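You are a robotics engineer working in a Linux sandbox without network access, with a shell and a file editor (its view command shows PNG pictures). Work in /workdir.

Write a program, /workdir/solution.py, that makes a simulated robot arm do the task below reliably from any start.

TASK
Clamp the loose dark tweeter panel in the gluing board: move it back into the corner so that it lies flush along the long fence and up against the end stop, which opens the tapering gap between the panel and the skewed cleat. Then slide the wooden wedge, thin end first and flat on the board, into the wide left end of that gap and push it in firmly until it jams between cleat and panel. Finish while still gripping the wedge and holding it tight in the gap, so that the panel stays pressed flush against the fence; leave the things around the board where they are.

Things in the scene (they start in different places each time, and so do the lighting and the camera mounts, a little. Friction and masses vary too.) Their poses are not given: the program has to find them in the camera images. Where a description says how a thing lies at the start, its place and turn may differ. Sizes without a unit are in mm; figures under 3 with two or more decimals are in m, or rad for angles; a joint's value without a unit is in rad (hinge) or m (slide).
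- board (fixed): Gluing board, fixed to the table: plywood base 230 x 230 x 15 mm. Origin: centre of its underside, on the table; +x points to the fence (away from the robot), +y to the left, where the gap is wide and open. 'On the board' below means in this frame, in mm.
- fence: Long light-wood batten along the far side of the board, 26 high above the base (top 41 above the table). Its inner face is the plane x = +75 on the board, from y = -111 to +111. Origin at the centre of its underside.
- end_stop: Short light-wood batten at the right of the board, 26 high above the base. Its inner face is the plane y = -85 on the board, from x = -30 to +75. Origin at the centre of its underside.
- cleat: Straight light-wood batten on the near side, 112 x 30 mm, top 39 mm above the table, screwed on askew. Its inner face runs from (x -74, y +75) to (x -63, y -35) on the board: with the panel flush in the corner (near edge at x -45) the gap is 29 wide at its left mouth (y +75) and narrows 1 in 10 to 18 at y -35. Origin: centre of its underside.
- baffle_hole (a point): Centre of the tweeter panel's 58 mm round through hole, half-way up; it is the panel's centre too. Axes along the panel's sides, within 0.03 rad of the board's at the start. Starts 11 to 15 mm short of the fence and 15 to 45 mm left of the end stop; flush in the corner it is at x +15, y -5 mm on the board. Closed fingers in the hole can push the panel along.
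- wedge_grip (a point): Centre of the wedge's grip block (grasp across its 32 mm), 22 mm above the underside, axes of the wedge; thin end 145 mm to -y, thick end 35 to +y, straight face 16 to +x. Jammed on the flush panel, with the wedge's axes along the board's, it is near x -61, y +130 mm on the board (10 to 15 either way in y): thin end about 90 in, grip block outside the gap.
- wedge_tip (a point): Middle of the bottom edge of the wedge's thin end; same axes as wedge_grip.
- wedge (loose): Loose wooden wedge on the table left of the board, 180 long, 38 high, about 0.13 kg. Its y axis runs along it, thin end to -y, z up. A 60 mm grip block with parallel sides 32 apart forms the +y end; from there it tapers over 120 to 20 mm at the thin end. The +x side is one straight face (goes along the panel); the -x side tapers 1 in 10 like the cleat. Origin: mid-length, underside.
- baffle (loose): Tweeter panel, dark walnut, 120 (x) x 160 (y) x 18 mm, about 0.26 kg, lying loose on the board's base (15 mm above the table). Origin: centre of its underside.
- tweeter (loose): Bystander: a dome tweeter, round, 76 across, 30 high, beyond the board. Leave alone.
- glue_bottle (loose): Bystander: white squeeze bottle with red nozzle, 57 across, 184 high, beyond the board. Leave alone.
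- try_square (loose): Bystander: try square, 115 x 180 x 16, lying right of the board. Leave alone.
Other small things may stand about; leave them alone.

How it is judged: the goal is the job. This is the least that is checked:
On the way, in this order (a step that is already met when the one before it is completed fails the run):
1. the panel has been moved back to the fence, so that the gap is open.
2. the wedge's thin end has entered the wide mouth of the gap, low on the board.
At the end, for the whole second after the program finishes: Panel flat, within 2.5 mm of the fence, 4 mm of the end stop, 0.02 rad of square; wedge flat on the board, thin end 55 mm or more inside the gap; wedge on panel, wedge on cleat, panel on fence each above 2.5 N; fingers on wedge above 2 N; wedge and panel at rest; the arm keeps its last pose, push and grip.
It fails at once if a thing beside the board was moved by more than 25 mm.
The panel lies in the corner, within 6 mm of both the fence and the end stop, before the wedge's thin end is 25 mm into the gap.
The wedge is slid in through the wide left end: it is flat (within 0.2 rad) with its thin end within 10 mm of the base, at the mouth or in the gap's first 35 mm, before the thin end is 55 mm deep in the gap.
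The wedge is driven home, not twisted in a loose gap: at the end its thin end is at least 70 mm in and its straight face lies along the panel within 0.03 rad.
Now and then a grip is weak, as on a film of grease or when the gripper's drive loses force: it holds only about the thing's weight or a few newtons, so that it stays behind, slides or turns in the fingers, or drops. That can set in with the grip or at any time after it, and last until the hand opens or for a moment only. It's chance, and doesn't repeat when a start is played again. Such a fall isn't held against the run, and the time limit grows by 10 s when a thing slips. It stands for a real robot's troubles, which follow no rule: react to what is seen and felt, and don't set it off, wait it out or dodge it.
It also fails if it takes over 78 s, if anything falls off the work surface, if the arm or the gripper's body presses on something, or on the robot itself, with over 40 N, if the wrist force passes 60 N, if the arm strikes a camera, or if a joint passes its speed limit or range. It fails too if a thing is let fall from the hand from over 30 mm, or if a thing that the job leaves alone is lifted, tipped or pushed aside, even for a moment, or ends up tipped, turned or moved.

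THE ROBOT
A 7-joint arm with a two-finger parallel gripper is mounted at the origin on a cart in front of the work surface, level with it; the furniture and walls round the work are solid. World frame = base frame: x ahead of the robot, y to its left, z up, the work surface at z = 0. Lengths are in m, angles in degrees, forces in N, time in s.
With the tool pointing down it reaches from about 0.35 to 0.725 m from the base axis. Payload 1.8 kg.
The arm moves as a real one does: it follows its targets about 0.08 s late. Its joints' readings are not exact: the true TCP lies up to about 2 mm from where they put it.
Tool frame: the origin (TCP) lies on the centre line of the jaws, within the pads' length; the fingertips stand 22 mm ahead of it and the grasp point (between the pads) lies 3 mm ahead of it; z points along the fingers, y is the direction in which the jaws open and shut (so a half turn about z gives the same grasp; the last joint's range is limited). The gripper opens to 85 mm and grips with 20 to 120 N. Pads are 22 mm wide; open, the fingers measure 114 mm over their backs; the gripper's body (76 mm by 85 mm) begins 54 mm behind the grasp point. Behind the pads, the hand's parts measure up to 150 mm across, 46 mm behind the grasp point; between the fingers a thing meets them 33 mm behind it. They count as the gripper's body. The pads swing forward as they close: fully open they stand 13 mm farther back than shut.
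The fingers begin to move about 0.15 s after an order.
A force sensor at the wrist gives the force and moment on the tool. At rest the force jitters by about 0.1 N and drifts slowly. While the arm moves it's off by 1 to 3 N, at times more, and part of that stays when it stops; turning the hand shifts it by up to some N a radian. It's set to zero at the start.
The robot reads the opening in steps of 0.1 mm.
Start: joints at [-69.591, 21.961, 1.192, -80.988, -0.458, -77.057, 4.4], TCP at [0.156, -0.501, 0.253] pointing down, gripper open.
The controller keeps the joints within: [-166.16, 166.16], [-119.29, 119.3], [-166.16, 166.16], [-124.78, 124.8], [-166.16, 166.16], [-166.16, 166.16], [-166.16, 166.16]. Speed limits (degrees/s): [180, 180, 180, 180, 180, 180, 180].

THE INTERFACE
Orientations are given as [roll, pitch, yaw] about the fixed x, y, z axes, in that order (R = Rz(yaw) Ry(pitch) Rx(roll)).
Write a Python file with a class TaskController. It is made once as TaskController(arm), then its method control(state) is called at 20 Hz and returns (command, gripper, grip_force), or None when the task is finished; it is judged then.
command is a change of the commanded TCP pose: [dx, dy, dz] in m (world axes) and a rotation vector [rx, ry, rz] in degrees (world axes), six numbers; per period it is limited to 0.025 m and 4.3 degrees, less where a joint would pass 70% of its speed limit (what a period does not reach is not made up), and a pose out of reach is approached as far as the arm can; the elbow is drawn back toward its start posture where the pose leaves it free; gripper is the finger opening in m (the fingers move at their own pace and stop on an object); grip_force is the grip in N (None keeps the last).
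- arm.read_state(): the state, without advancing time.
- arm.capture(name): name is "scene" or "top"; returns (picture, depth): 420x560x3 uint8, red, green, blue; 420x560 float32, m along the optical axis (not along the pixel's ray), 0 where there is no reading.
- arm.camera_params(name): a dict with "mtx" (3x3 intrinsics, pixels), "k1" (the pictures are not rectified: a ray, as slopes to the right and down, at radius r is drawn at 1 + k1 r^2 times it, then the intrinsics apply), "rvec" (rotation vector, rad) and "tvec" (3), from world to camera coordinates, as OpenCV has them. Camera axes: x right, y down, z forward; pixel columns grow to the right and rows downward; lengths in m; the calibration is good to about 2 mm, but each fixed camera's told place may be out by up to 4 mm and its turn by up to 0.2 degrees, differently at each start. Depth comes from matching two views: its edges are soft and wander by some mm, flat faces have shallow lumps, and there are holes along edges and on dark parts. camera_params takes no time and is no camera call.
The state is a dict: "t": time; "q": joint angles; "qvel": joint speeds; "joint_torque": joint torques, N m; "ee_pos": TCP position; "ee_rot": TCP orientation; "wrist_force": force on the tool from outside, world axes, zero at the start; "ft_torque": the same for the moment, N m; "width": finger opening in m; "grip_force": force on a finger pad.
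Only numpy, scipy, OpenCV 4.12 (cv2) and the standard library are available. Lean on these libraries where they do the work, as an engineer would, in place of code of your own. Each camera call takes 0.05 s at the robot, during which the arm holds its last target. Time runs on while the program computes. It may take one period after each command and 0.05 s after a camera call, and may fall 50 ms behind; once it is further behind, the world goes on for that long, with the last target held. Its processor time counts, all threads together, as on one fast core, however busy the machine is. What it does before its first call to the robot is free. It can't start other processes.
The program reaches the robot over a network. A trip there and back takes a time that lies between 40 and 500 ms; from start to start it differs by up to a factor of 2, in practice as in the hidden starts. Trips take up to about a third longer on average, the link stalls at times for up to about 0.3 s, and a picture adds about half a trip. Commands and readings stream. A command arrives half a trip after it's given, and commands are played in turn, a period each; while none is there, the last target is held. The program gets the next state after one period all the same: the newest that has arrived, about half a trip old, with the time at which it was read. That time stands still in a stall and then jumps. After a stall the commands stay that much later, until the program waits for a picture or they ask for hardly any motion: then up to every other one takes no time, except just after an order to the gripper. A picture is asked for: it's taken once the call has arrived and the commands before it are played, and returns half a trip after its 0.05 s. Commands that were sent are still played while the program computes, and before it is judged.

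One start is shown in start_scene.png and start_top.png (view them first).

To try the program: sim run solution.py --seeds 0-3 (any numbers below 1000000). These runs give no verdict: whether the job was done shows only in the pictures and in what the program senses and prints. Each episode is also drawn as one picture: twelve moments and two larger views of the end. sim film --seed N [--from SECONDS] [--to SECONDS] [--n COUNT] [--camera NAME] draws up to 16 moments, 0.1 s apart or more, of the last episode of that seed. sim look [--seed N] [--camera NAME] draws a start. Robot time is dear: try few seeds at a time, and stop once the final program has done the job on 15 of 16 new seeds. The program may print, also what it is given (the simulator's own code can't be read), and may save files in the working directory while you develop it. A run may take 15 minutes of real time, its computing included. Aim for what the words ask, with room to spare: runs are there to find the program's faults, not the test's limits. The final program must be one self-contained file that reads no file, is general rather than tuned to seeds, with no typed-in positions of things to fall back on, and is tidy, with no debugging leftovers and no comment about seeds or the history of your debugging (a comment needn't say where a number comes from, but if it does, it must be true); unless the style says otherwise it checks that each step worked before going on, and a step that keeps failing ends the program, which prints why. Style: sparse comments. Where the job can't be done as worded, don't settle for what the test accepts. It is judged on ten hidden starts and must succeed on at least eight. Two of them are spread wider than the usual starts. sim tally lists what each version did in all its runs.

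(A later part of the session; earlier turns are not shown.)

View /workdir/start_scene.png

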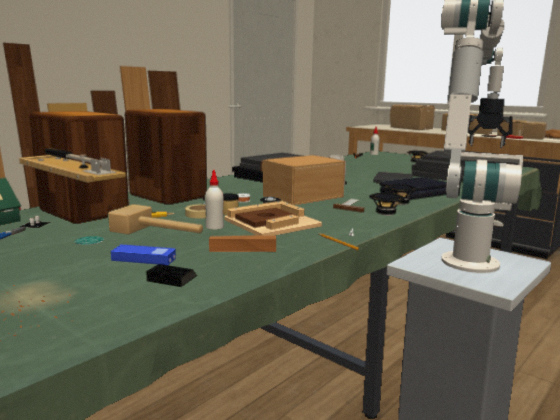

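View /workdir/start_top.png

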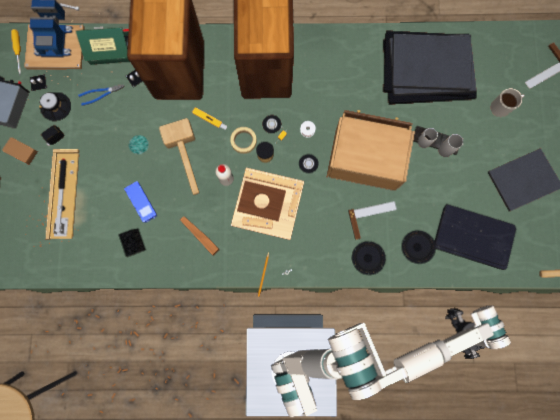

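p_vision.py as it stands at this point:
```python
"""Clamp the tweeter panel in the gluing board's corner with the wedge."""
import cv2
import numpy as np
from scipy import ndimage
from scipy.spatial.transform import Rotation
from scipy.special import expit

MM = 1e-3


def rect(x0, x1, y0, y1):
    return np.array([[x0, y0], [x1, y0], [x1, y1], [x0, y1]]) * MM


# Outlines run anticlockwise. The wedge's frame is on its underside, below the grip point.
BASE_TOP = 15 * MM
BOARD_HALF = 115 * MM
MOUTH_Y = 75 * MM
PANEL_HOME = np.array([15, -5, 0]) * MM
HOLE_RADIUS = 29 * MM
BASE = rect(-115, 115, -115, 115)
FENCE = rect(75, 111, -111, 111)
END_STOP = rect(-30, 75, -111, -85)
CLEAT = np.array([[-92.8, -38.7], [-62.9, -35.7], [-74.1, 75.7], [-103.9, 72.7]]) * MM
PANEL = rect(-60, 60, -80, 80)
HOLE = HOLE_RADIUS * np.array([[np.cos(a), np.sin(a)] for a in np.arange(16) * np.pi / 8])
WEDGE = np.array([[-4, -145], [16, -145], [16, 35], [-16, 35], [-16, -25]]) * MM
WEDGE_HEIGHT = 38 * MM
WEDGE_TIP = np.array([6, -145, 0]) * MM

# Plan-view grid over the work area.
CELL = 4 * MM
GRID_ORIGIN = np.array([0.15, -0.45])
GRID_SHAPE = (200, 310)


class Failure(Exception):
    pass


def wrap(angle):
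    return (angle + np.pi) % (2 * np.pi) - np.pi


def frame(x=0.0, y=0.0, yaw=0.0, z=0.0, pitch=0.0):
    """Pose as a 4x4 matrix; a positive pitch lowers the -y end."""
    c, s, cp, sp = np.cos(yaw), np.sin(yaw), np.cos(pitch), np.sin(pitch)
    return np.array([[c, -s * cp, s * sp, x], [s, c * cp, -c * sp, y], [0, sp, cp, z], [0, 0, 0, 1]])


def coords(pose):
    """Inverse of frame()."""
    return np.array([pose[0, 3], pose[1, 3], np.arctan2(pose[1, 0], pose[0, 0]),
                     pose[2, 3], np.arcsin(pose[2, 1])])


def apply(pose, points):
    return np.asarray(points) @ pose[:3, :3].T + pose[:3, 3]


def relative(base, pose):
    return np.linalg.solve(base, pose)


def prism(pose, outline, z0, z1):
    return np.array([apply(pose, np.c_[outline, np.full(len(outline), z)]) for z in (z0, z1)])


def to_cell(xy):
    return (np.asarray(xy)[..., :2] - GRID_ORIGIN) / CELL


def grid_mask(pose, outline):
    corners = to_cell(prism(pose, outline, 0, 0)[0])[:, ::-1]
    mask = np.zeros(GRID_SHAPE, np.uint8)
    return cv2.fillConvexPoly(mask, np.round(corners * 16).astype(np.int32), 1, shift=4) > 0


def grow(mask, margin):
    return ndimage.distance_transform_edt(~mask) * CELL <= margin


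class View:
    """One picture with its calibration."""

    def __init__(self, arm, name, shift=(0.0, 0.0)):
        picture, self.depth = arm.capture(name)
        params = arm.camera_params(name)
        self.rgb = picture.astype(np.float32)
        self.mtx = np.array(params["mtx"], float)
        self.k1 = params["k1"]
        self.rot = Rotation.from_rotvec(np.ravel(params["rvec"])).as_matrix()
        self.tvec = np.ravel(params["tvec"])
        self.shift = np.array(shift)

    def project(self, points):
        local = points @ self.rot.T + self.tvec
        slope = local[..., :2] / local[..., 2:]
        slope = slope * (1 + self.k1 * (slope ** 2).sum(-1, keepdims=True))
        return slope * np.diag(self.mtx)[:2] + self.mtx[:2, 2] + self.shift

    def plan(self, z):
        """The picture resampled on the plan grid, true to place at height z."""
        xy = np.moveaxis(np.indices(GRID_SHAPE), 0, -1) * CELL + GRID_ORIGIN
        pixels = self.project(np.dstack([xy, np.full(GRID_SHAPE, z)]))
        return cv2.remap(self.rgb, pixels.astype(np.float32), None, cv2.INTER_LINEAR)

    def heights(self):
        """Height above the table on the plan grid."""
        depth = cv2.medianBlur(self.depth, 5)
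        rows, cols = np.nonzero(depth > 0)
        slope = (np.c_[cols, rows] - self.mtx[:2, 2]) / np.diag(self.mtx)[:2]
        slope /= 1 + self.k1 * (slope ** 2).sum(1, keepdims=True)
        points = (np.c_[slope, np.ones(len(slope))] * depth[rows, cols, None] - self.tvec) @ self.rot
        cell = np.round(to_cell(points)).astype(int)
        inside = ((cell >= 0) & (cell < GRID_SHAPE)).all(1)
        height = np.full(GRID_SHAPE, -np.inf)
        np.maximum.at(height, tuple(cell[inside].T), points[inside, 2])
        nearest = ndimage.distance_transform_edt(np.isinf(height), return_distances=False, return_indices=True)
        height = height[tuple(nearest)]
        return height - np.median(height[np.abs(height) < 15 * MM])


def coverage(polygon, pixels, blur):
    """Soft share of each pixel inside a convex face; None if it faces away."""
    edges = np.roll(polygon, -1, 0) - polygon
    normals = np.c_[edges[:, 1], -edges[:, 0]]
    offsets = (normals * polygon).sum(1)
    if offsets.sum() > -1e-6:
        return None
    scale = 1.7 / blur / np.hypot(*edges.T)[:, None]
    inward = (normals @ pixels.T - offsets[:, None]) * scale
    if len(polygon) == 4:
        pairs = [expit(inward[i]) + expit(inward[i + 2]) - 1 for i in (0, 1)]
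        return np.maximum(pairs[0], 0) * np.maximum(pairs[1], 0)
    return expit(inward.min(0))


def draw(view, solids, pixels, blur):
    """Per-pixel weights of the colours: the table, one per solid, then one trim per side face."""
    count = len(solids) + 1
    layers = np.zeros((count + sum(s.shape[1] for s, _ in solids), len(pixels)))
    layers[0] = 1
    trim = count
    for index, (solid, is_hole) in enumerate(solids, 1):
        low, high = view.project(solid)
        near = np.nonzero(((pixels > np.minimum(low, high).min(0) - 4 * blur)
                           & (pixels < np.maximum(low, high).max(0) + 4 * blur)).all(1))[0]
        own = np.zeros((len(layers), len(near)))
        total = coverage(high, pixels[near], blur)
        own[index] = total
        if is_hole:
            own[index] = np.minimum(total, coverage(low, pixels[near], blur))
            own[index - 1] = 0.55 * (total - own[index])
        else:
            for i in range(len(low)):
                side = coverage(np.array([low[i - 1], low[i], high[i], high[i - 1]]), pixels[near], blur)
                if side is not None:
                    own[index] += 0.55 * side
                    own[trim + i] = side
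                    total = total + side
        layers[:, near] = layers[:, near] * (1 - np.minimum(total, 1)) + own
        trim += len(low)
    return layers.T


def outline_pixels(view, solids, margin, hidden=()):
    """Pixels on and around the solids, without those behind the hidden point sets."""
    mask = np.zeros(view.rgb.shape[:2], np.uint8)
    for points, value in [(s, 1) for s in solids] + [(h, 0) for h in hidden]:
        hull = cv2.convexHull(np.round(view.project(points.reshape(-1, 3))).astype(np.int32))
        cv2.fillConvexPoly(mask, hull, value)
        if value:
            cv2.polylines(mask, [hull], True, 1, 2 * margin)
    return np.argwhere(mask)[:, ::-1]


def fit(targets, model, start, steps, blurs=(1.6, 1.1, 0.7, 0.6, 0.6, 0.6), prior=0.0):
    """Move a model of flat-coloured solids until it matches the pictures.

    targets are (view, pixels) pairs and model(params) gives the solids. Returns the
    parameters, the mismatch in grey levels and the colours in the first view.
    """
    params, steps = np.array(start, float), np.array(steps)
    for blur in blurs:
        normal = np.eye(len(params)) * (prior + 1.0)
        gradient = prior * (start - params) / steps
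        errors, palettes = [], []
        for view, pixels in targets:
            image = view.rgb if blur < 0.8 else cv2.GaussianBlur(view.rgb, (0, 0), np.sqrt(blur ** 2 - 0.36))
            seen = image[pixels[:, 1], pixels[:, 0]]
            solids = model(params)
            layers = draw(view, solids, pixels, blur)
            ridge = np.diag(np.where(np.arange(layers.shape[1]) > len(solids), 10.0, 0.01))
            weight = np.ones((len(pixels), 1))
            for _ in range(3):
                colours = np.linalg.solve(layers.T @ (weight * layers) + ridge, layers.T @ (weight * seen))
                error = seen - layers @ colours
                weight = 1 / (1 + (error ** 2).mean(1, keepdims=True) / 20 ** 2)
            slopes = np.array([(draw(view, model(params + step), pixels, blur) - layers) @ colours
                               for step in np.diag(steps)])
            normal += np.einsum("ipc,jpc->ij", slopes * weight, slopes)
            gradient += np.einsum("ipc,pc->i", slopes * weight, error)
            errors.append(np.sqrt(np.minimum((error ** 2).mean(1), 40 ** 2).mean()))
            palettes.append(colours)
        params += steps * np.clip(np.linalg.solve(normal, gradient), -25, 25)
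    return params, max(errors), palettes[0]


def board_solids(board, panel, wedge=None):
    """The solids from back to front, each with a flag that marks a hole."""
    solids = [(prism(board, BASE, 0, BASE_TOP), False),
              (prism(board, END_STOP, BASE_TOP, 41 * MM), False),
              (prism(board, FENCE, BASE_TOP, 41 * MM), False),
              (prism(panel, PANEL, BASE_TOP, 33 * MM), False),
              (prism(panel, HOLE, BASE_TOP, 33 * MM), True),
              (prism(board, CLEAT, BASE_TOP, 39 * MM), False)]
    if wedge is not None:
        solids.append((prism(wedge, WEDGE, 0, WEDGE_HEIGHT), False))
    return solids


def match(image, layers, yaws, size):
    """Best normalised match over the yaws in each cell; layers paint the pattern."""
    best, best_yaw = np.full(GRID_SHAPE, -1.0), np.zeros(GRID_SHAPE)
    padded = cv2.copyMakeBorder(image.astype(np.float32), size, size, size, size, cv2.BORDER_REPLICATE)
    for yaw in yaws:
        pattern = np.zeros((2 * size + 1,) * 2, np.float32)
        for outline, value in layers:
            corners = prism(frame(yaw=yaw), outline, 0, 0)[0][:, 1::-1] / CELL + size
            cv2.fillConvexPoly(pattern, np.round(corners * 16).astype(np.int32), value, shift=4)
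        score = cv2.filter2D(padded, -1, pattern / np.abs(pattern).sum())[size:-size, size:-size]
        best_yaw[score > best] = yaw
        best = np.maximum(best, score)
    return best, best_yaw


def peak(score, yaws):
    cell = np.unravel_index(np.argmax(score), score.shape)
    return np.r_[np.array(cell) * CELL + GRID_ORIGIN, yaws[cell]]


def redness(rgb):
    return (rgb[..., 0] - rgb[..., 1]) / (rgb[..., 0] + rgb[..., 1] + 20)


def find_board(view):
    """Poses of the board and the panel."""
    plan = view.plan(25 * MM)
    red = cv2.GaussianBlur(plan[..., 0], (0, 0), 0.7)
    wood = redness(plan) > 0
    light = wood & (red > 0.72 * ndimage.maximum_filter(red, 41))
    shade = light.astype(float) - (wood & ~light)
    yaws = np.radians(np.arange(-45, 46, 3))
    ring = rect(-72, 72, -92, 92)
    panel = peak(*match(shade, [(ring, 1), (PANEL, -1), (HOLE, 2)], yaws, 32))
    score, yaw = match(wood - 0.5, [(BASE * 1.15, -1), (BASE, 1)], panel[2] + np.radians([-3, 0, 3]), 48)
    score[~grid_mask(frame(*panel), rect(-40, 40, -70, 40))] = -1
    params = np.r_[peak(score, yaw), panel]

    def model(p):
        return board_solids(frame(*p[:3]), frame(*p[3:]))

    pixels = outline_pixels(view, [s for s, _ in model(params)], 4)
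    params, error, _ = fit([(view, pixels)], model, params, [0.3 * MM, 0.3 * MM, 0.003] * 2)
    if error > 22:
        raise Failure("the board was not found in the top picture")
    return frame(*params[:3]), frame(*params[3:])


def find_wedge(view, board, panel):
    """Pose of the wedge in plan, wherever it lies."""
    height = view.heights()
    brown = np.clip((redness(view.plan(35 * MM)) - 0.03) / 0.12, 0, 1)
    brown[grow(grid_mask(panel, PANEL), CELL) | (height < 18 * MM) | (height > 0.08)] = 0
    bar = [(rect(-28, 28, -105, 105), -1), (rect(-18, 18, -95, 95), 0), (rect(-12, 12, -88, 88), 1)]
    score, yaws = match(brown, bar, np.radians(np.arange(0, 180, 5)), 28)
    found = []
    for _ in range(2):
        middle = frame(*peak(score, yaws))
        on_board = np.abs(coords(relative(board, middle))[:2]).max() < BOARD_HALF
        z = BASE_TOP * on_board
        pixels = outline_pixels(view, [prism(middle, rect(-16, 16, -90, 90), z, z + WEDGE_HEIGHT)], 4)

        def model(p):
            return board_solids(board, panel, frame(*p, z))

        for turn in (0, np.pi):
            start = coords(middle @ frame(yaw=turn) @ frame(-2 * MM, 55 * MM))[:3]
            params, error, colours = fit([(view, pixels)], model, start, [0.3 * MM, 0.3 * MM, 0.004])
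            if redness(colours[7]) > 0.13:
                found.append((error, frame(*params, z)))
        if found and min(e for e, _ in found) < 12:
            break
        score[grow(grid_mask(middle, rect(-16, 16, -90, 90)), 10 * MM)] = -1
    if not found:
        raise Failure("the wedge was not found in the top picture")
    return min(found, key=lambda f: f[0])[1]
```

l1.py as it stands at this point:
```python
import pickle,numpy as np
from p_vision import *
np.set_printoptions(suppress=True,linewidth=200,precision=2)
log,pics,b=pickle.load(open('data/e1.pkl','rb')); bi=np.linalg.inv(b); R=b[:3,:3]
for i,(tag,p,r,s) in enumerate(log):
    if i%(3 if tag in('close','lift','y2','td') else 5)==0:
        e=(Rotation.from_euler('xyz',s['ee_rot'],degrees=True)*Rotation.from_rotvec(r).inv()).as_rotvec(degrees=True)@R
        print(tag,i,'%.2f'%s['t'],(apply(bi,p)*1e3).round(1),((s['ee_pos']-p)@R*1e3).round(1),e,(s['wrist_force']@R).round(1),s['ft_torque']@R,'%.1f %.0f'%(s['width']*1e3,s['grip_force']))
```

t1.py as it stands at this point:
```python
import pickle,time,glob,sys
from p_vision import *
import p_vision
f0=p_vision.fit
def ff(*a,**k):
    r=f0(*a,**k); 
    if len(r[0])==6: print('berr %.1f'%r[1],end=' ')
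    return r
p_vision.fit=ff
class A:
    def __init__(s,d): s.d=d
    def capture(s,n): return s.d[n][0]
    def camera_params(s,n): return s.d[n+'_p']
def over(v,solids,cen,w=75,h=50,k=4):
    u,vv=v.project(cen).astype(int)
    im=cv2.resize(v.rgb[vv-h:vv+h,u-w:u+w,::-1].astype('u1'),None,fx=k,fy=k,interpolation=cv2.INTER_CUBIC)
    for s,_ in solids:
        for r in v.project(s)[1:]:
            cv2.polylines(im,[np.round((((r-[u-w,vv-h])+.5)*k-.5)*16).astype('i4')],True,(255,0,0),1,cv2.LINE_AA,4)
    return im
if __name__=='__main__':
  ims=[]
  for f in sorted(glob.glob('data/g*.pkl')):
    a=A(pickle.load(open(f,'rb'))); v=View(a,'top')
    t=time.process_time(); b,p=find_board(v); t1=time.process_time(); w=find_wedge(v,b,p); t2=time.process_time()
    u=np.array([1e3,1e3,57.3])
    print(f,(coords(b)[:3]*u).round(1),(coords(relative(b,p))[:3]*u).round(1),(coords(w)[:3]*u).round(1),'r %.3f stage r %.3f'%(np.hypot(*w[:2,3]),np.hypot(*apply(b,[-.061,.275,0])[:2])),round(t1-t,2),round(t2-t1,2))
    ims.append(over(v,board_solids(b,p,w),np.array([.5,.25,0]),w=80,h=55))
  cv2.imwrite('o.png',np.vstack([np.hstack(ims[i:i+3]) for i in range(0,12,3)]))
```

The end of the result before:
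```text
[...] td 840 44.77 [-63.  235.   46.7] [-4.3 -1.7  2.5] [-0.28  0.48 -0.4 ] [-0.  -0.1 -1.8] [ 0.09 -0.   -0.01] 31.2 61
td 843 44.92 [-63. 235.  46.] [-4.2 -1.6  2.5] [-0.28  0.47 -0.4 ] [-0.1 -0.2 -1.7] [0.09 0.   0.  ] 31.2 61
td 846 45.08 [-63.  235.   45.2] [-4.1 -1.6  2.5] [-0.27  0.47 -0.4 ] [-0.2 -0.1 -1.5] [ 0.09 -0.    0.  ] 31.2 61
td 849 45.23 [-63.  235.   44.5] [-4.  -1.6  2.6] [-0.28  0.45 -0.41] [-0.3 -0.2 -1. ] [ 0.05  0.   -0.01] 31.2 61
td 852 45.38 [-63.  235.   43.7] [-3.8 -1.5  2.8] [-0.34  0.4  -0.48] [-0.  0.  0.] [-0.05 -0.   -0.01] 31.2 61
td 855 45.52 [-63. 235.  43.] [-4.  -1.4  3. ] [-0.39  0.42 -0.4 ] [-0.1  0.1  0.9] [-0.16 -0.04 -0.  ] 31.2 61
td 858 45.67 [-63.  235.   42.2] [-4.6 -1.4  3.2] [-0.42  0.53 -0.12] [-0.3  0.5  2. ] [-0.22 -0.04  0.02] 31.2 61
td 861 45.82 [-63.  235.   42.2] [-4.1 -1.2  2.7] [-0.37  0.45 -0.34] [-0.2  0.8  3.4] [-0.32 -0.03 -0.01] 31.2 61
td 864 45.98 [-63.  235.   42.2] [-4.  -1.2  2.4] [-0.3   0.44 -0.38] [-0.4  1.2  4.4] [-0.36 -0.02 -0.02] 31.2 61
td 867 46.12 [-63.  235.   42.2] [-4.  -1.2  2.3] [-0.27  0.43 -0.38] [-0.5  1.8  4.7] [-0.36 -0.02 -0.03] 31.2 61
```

```bash
cd /workdir; python3 - <<'E'
s=open('p_vision.py').read()
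s=s.replace('''    def heights(self):
        """Height above the table on the plan grid."""
        depth = cv2.medianBlur(self.depth, 5)
        rows, cols = np.nonzero(depth > 0)
        slope = (np.c_[cols, rows] - self.mtx[:2, 2]) / np.diag(self.mtx)[:2]
        slope /= 1 + self.k1 * (slope ** 2).sum(1, keepdims=True)
        points = (np.c_[slope, np.ones(len(slope))] * depth[rows, cols, None] - self.tvec) @ self.rot
''','''    def points(self, pixels):
        """World points behind the pixels; a missing reading gives the camera's own place."""
        depth = cv2.medianBlur(self.depth, 5)[pixels[:, 1], pixels[:, 0], None]
        slope = (pixels - self.mtx[:2, 2]) / np.diag(self.mtx)[:2]
        slope /= 1 + self.k1 * (slope ** 2).sum(1, keepdims=True)
        return (np.c_[slope, np.ones(len(slope))] * depth - self.tvec) @ self.rot

    def heights(self):
        """Height above the table on the plan grid."""
        points = self.points(np.argwhere(self.depth > 0)[:, ::-1])
        points = points[points[:, 2] < 1.0]
''')
s=s.replace('''def outline_pixels(view, solids, margin, hidden=()):
    """Pixels on and around the solids, without those behind the hidden point sets."""
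    mask = np.zeros(view.rgb.shape[:2], np.uint8)
    for points, value in [(s, 1) for s in solids] + [(h, 0) for h in hidden]:
        hull = cv2.convexHull(np.round(view.project(points.reshape(-1, 3))).astype(np.int32))
        cv2.fillConvexPoly(mask, hull, value)
        if value:
            cv2.polylines(mask, [hull], True, 1, 2 * margin)
    return np.argwhere(mask)[:, ::-1]
''','''def pixels_near(view, solids, hand=None):
    """Pixels on and around the solids, less those that the hand or something tall hides."""
    def silhouette(parts, margin):
        mask = np.zeros(view.depth.shape, np.uint8)
        for part in parts:
            hull = cv2.convexHull(np.round(view.project(part.reshape(-1, 3))).astype(np.int32))
            cv2.fillConvexPoly(mask, hull, 1)
        return cv2.dilate(mask, np.ones((2 * margin + 1,) * 2))

    mask = silhouette(solids, 4)
    if hand is not None:
        mask[silhouette([prism(hand, *part) for part in HAND], 1) > 0] = 0
    pixels = np.argwhere(mask)[:, ::-1]
    tall = np.zeros_like(mask)
    tall[pixels[:, 1], pixels[:, 0]] = view.points(pixels)[:, 2] > max(s[..., 2].max() for s in solids) + 0.04
    return np.argwhere(mask > cv2.dilate(tall, np.ones((3, 3))))[:, ::-1]
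''')
s=s.replace("outline_pixels(view, [s for s, _ in model(params)], 4)","pixels_near(view, [s for s, _ in model(params)])")
s=s.replace("outline_pixels(view, [prism(middle, rect(-16, 16, -90, 90), z, z + WEDGE_HEIGHT)], 4)","pixels_near(view, [prism(middle, rect(-16, 16, -90, 90), z, z + WEDGE_HEIGHT)])")
s=s.replace('''# Plan-view''','''# The hand's frame is at the TCP, with z up and x across the jaws.
HAND = [(rect(-28, 28, -13, 13), -22 * MM, 20 * MM), (rect(-62, 62, -20, 20), 15 * MM, 80 * MM),
        (rect(-45, 45, -42, 42), 50 * MM, 0.2)]

# Plan-view''')
s+='''

def align_scene(view, board, panel):
    """Pixel shift that makes the scene picture agree with the top one at the board."""
    solids = board_solids(board, panel)
    centre = apply(board, [0, 0, BASE_TOP])

    def model(p):
        return [(s + p @ view.rot[:2], is_hole) for s, is_hole in solids]

    pixels = pixels_near(view, [s for s, _ in solids])
    move, error, _ = fit([(view, pixels)], model, np.zeros(2), [0.3 * MM] * 2, (2.5, 2, 1.5, 1, 0.6, 0.6))
    print('scene', move*1e3, error)
    return view.project(centre + move @ view.rot[:2]) - view.project(centre)


def refine_wedge(views, board, panel, guess, hand=None):
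    """Pose of the wedge in space near the guess, and the mismatch."""
    def model(p):
        return board_solids(board, panel, frame(*p))

    def targets(pose):
        solid = prism(pose, WEDGE, -4 * MM, WEDGE_HEIGHT + 4 * MM)
        return [(view, pixels_near(view, [solid], hand)) for view in views]

    steps = [0.3 * MM, 0.3 * MM, 0.003, 0.3 * MM, 0.003]
    params = fit(targets(guess), model, coords(guess), steps, (2.2, 1.6, 1.2), prior=10)[0]
    params, error, colours = fit(targets(frame(*params)), model, params, steps, (1, 0.6, 0.6, 0.6), prior=100)
    print(error, redness(colours[7]))
    return frame(*params), error if redness(colours[7]) > 0.13 else np.inf
'''
open('p_vision.py','w').write(s)
E
cat > t2.py <<'E'
from t1 import *
np.set_printoptions(suppress=True,precision=1)
log,pics,b=pickle.load(open('data/e1.pkl','rb'))
a=A(pics['start'][0]); v=View(a,'top'); b,p=find_board(v); w=find_wedge(v,b,p); sh=align_scene(View(a,'scene'),b,p)
u=np.array([1e3,1e3,57.3,1e3,57.3])
print(coords(w)*u, coords(refine_wedge([v,View(a,'scene',sh)],b,p,w)[0])*u)
p=b@frame(.015,-.005); ims=[]
for n in ('lift','stage','stage2','td'):
    a=A(pics[n][0]); s=pics[n][1]; vs=[View(a,'top'),View(a,'scene',sh)]
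    hand=frame(*(s['ee_pos'][:2]-(b[:3,:3]@[-.001,-.007,0])[:2]),np.radians(s['ee_rot'][2]+90),s['ee_pos'][2])
    g=hand@frame(z=-.0317)
    t=time.process_time()
    w2,e=refine_wedge(vs,b,p,g,hand); print(n,coords(relative(g,w2))*u,(apply(relative(g,w2),WEDGE_TIP)-WEDGE_TIP)*1e3,time.process_time()-t)
    for gg in (frame(pitch=-.13),frame(.005,.012,.03,.004,.1)): print('   ',coords(relative(g,refine_wedge(vs,b,p,g@gg,hand)[0]))*u)
    row=[]
    for v in vs:
        px=pixels_near(v,[prism(w2,WEDGE,0,.038)],hand); m=np.ones((420,560),bool); m[px[:,1],px[:,0]]=0; v.rgb[m]*=.7
        row.append(over(v,board_solids(b,p,w2),apply(w2,[0,-.08,0]),w=65,h=35,k=6))
    ims.append(np.hstack(row))
cv2.imwrite('o.png',np.vstack(ims))
for f in sorted(glob.glob('data/g*.pkl')):
    a=A(pickle.load(open(f,'rb'))); v=View(a,'top');b,p=find_board(v); w=find_wedge(v,b,p); sh=align_scene(View(a,'scene'),b,p)
    print('     ',coords(relative(w,refine_wedge([v,View(a,'scene',sh)],b,p,w)[0]))*u)
E
OMP_NUM_THREADS=1 python3 t2.py
```

View /workdir/o.png

```text
berr 8.9 scene [-0.9  2.3] 13.101921244166201
5.027786847640535 0.1994050442164061
[484.  427.  -19.7   0.    0. ] [483.5 426.3 -19.5   1.    0.5]
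5.798900611880571 0.19954935011754232
lift [-1.7 -2.8  1.8  1.5  1. ] [ 2.9 -2.5 -1.1] 0.17172160200000008
7.252957935874406 0.19932899845121568
    [-1.1 -3.4  1.5  0.5 -0.2]
5.828204292949915 0.20004831377911264
    [-1.5 -2.3  1.6  1.9  1.2]
5.7298258866623994 0.19906062583127335
stage [-2.7 -2.5  1.8  1.2  0.4] [ 1.9 -2.3  0.2] 0.138275366
6.717245745900881 0.19888824941884514
    [-2.8 -4.   1.4  1.9 -2.4]
5.9346371775598845 0.20079961432697588
    [-3.6  2.2  2.3  2.3  2. ]
6.678067878488238 0.19991955965813085
stage2 [-1.  -8.5  2.1  1.4  1. ] [ 4.3 -8.2 -1.2] 0.13964074700000007
7.2815936188783255 0.20156635403524967
    [-1.5 -6.   2.   1.4 -0.3]
9.656312503786904 0.20289719319473862
    [-2.6  1.8  2.5  4.   2.8]
6.644859774095575 0.198248768401845
td [-2.2 -1.9  2.   1.4  0.1] [ 2.7 -1.6  1.3] 0.14471917199999984
6.4148972947098075 0.19904086522621595
    [-2.6 -2.2  1.7  2.3 -2.5]
7.53754549064614 0.1999508835319042
    [-2.8  1.5  2.2  2.1  1.4]
berr 7.8 scene [8.8 5. ] 10.345083849015158
3.777518730986953 0.20606331311602216
      [ 0.  -0.7  0.   0.4  0.1]
berr 8.1 scene [2.8 7.2] 13.603442788658102
5.527624257900138 0.18784386631950478
      [-0.  -0.4  0.1 -0.9  0. ]
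berr 9.0 scene [-5.3 -2.2] 12.965393835972865
4.598673761453684 0.18668908792919006
      [-0.  -0.8 -0.1  1.1  0. ]
berr 8.9 scene [-0.8  2.2] 12.80877543455428
5.002059349536669 0.1992841266572086
      [-0.2 -0.8  0.2  1.   0.4]
berr 8.8 scene [3.2 4.3] 15.336706795654404
6.076554287956028 0.19111878783862665
      [-0.6  1.3  0.2  0.9 -0. ]
berr 8.8 scene [2.5 2.2] 15.43747043584536
5.488358636781685 0.19530647252735003
      [ 0.2  1.3 -0.1  0.7  0.4]
berr 8.6 scene [ 0.3 -3.3] 15.890042704685992
5.730925967931394 0.1843728260996846
      [-0.  -0.  -0.   0.8  0.1]
berr 6.9 scene [-6.9 -1.6] 12.934182458693876
5.277391118140097 0.1694226005943736
      [ 0.3  1.2 -0.2  1.4  0.1]
berr 9.5 scene [-4.6  0.7] 14.291090112785591
7.405104072640512 0.18985830899725223
      [-0.1  0.5  0.1  0.2  0.4]
berr 7.5 scene [ 4.1 -1.6] 13.330480111708242
5.13245736305649 0.19787364359819673
      [-0.2  1.9  0.1  0.2  0.3]
berr 8.4 scene [3.2 0.2] 9.493400317014805
5.091753991182662 0.1851196009884208
      [ 0.1  0.3 -0.   0.8 -0. ]
berr 7.2 scene [10.6  0.7] 11.149954943453645
4.588146734995479 0.18403768299544732
      [-0.7 -1.5  0.3 -0.1  0.2]
berr 8.7 scene [-1.9 -0.3] 8.866806759738104
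3.679702597299166 0.19029296381103544
      [-0.3  0.1  0.   1.3  0.4]
berr 7.2 scene [6.2 3.4] 12.837511706647085
5.983807525003732 0.1789872914046472
      [ 0.5 -1.1 -0.   1.   0. ]
```

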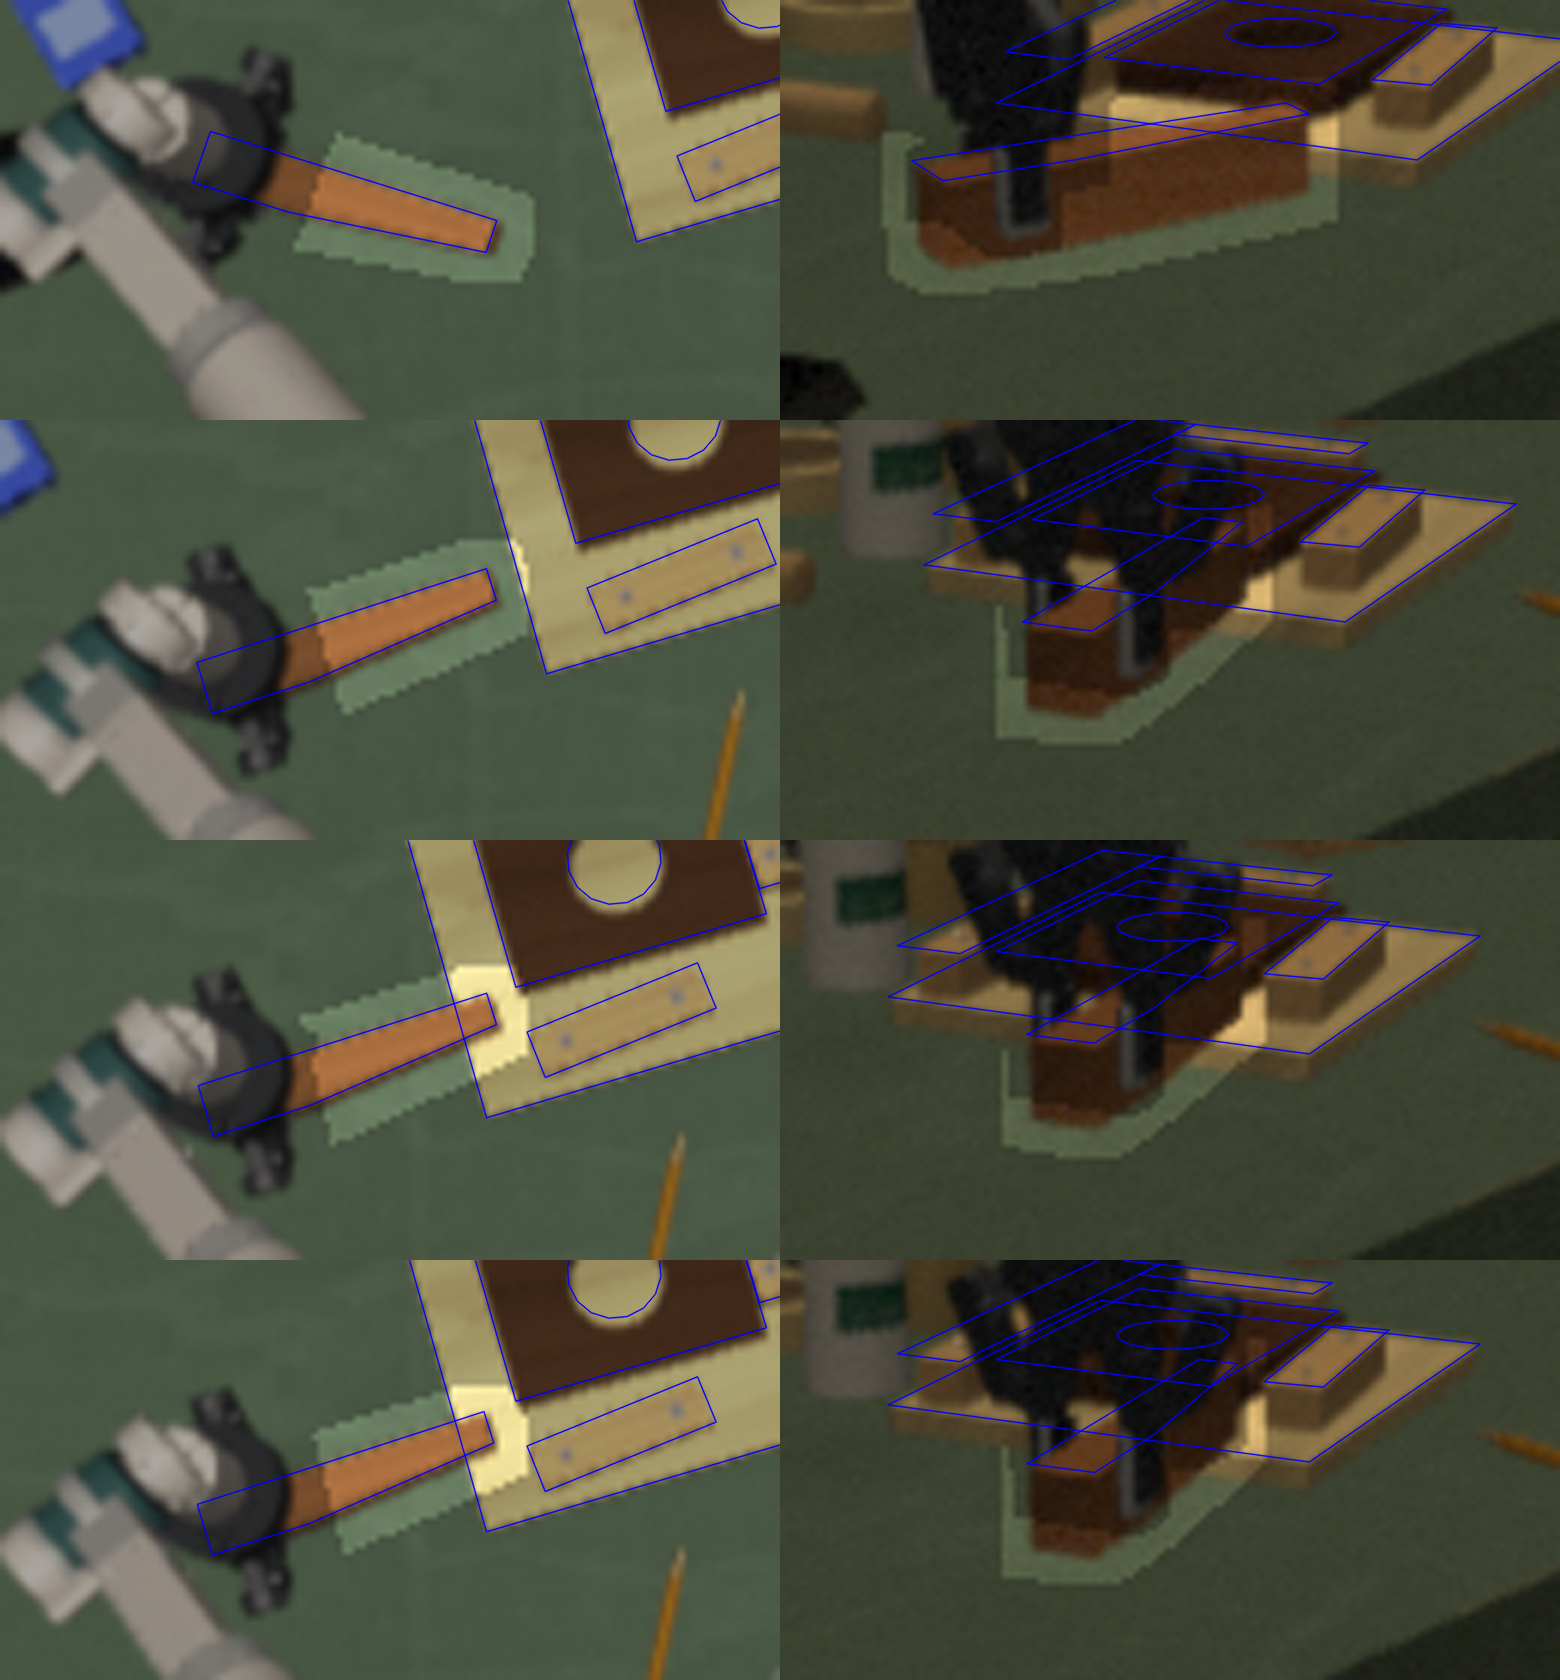

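```bash
cd /workdir; sed -i 's/prior=10)/prior=3)/; s/prior=100)/prior=3)/; /print(/d' p_vision.py; cat > t3.py <<'E'
from t1 import *
np.set_printoptions(suppress=True,precision=1)
log,pics,b=pickle.load(open('data/e1.pkl','rb'))
a=A(pics['start'][0]); v=View(a,'top'); b,p=find_board(v); w=find_wedge(v,b,p); sh=align_scene(View(a,'scene'),b,p)
u=np.array([1e3,1e3,57.3,1e3,57.3])
p=b@frame(.015,-.005); ims=[]
def top3(v,g,hand,b,p):
    px=pixels_near(v,[prism(g,WEDGE,0,.038)],hand); c=coords(g)
    return frame(*fit([(v,px)],lambda q:board_solids(b,p,frame(*q,*c[3:])),c[:3],[3e-4,3e-4,.003])[0],*c[3:])
for n in ('lift','stage','stage2','td'):
    a=A(pics[n][0]); s=pics[n][1]; vs=[View(a,'top'),View(a,'scene',sh)]
    hand=frame(*(s['ee_pos'][:2]-(b[:3,:3]@[-.001,-.007,0])[:2]),np.radians(s['ee_rot'][2]+90),s['ee_pos'][2])
    g=hand@frame(z=-.0317)
    print(n,coords(relative(g,top3(vs[0],g,hand,b,p)))*u)
    for gg in (frame(),frame(pitch=-.13),frame(.005,.012,.03,.004,.1)): print('   ',coords(relative(g,refine_wedge(vs,b,p,g@gg,hand)[0]))*u)
for f in sorted(glob.glob('data/g*.pkl')):
    a=A(pickle.load(open(f,'rb'))); v=View(a,'top');b,p=find_board(v); w=find_wedge(v,b,p); sh=align_scene(View(a,'scene'),b,p); h=w@frame(z=.03)
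    print('     ',coords(relative(w,top3(v,w,h,b,p)))*u,coords(relative(w,refine_wedge([v,View(a,'scene',sh)],b,p,w,h)[0]))*u)
E
OMP_NUM_THREADS=1 python3 t3.py
```

```text
berr 8.9 lift [-1.3 -3.   1.6  0.   0. ]
    [-2.2 -2.9  2.1  1.7  1.2]
    [-2.5 -3.1  2.3  2.   0.9]
    [-2.2 -2.9  2.1  1.7  1.2]
stage [-1.8 -2.3  1.4  0.   0. ]
    [-2.8 -2.7  1.9  1.2  0.3]
    [-2.8 -2.8  1.8  1.2  0.2]
    [-2.8 -2.6  1.9  1.2  0.4]
stage2 [-0.5 -6.9  1.7  0.   0. ]
    [ -0.7 -10.    2.    1.    0.7]
    [-1.  -8.4  2.1  1.3  0.9]
    [-2.3 -3.6  2.5  2.7  1.7]
td [-1.4 -2.2  1.6  0.   0. ]
    [-2.4 -2.3  1.9  1.7 -1. ]
    [-2.4 -2.2  1.8  1.8 -1.2]
    [-2.8 -0.8  2.   2.  -0.6]
berr 7.8       [-0.   0.4  0.   0.   0. ] [-0.1 -0.7  0.1  0.7  0.3]
berr 8.1       [-0.2 -0.1  0.1  0.   0. ] [-0.2 -0.3  0.1  0.6  0.3]
berr 9.0       [ 0.   0.5 -0.   0.   0. ] [ 1.6  0.7 -0.9  6.   2.2]
berr 8.9       [-0.1  0.4  0.   0.   0. ] [-1.  -0.5  0.6  2.   0.8]
berr 8.8       [ 0.1  0.3 -0.1  0.   0. ] [-1.2  0.8  0.4  2.  -0.5]
berr 8.8       [ 0.1  0.6 -0.1  0.   0. ] [ 0.3  1.7 -0.2  1.7  0.7]
berr 8.6       [ 0.7  0.6 -0.4  0.   0. ] [ 1.6  0.3 -0.8  1.8  0.6]
berr 6.9       [-0.2  0.6  0.1  0.   0. ] [ 0.2  2.  -0.3  3.   0.7]
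berr 9.5       [ 0.2  0.5 -0.1  0.   0. ] [-0.2  0.3 -0.2  1.9 -0.6]
berr 7.5       [ 2.3  0.5 -1.   0.   0. ] [-1.8  2.   0.8 -0.1  0.2]
berr 8.4       [-2.   1.   0.8  0.   0. ] [-0.7  1.3  0.2  1.3  0.3]
berr 7.2       [ 0.2  0.4 -0.1  0.   0. ] [-1.4 -0.   0.6  1.9  0.1]
berr 8.7       [-0.5  0.6  0.3  0.   0. ] [-0.3  1.   0.1  2.2  1.1]
berr 7.2       [-0.3  0.3  0.2  0.   0. ] [-0.3  0.1  0.4  3.6  1.3]
```

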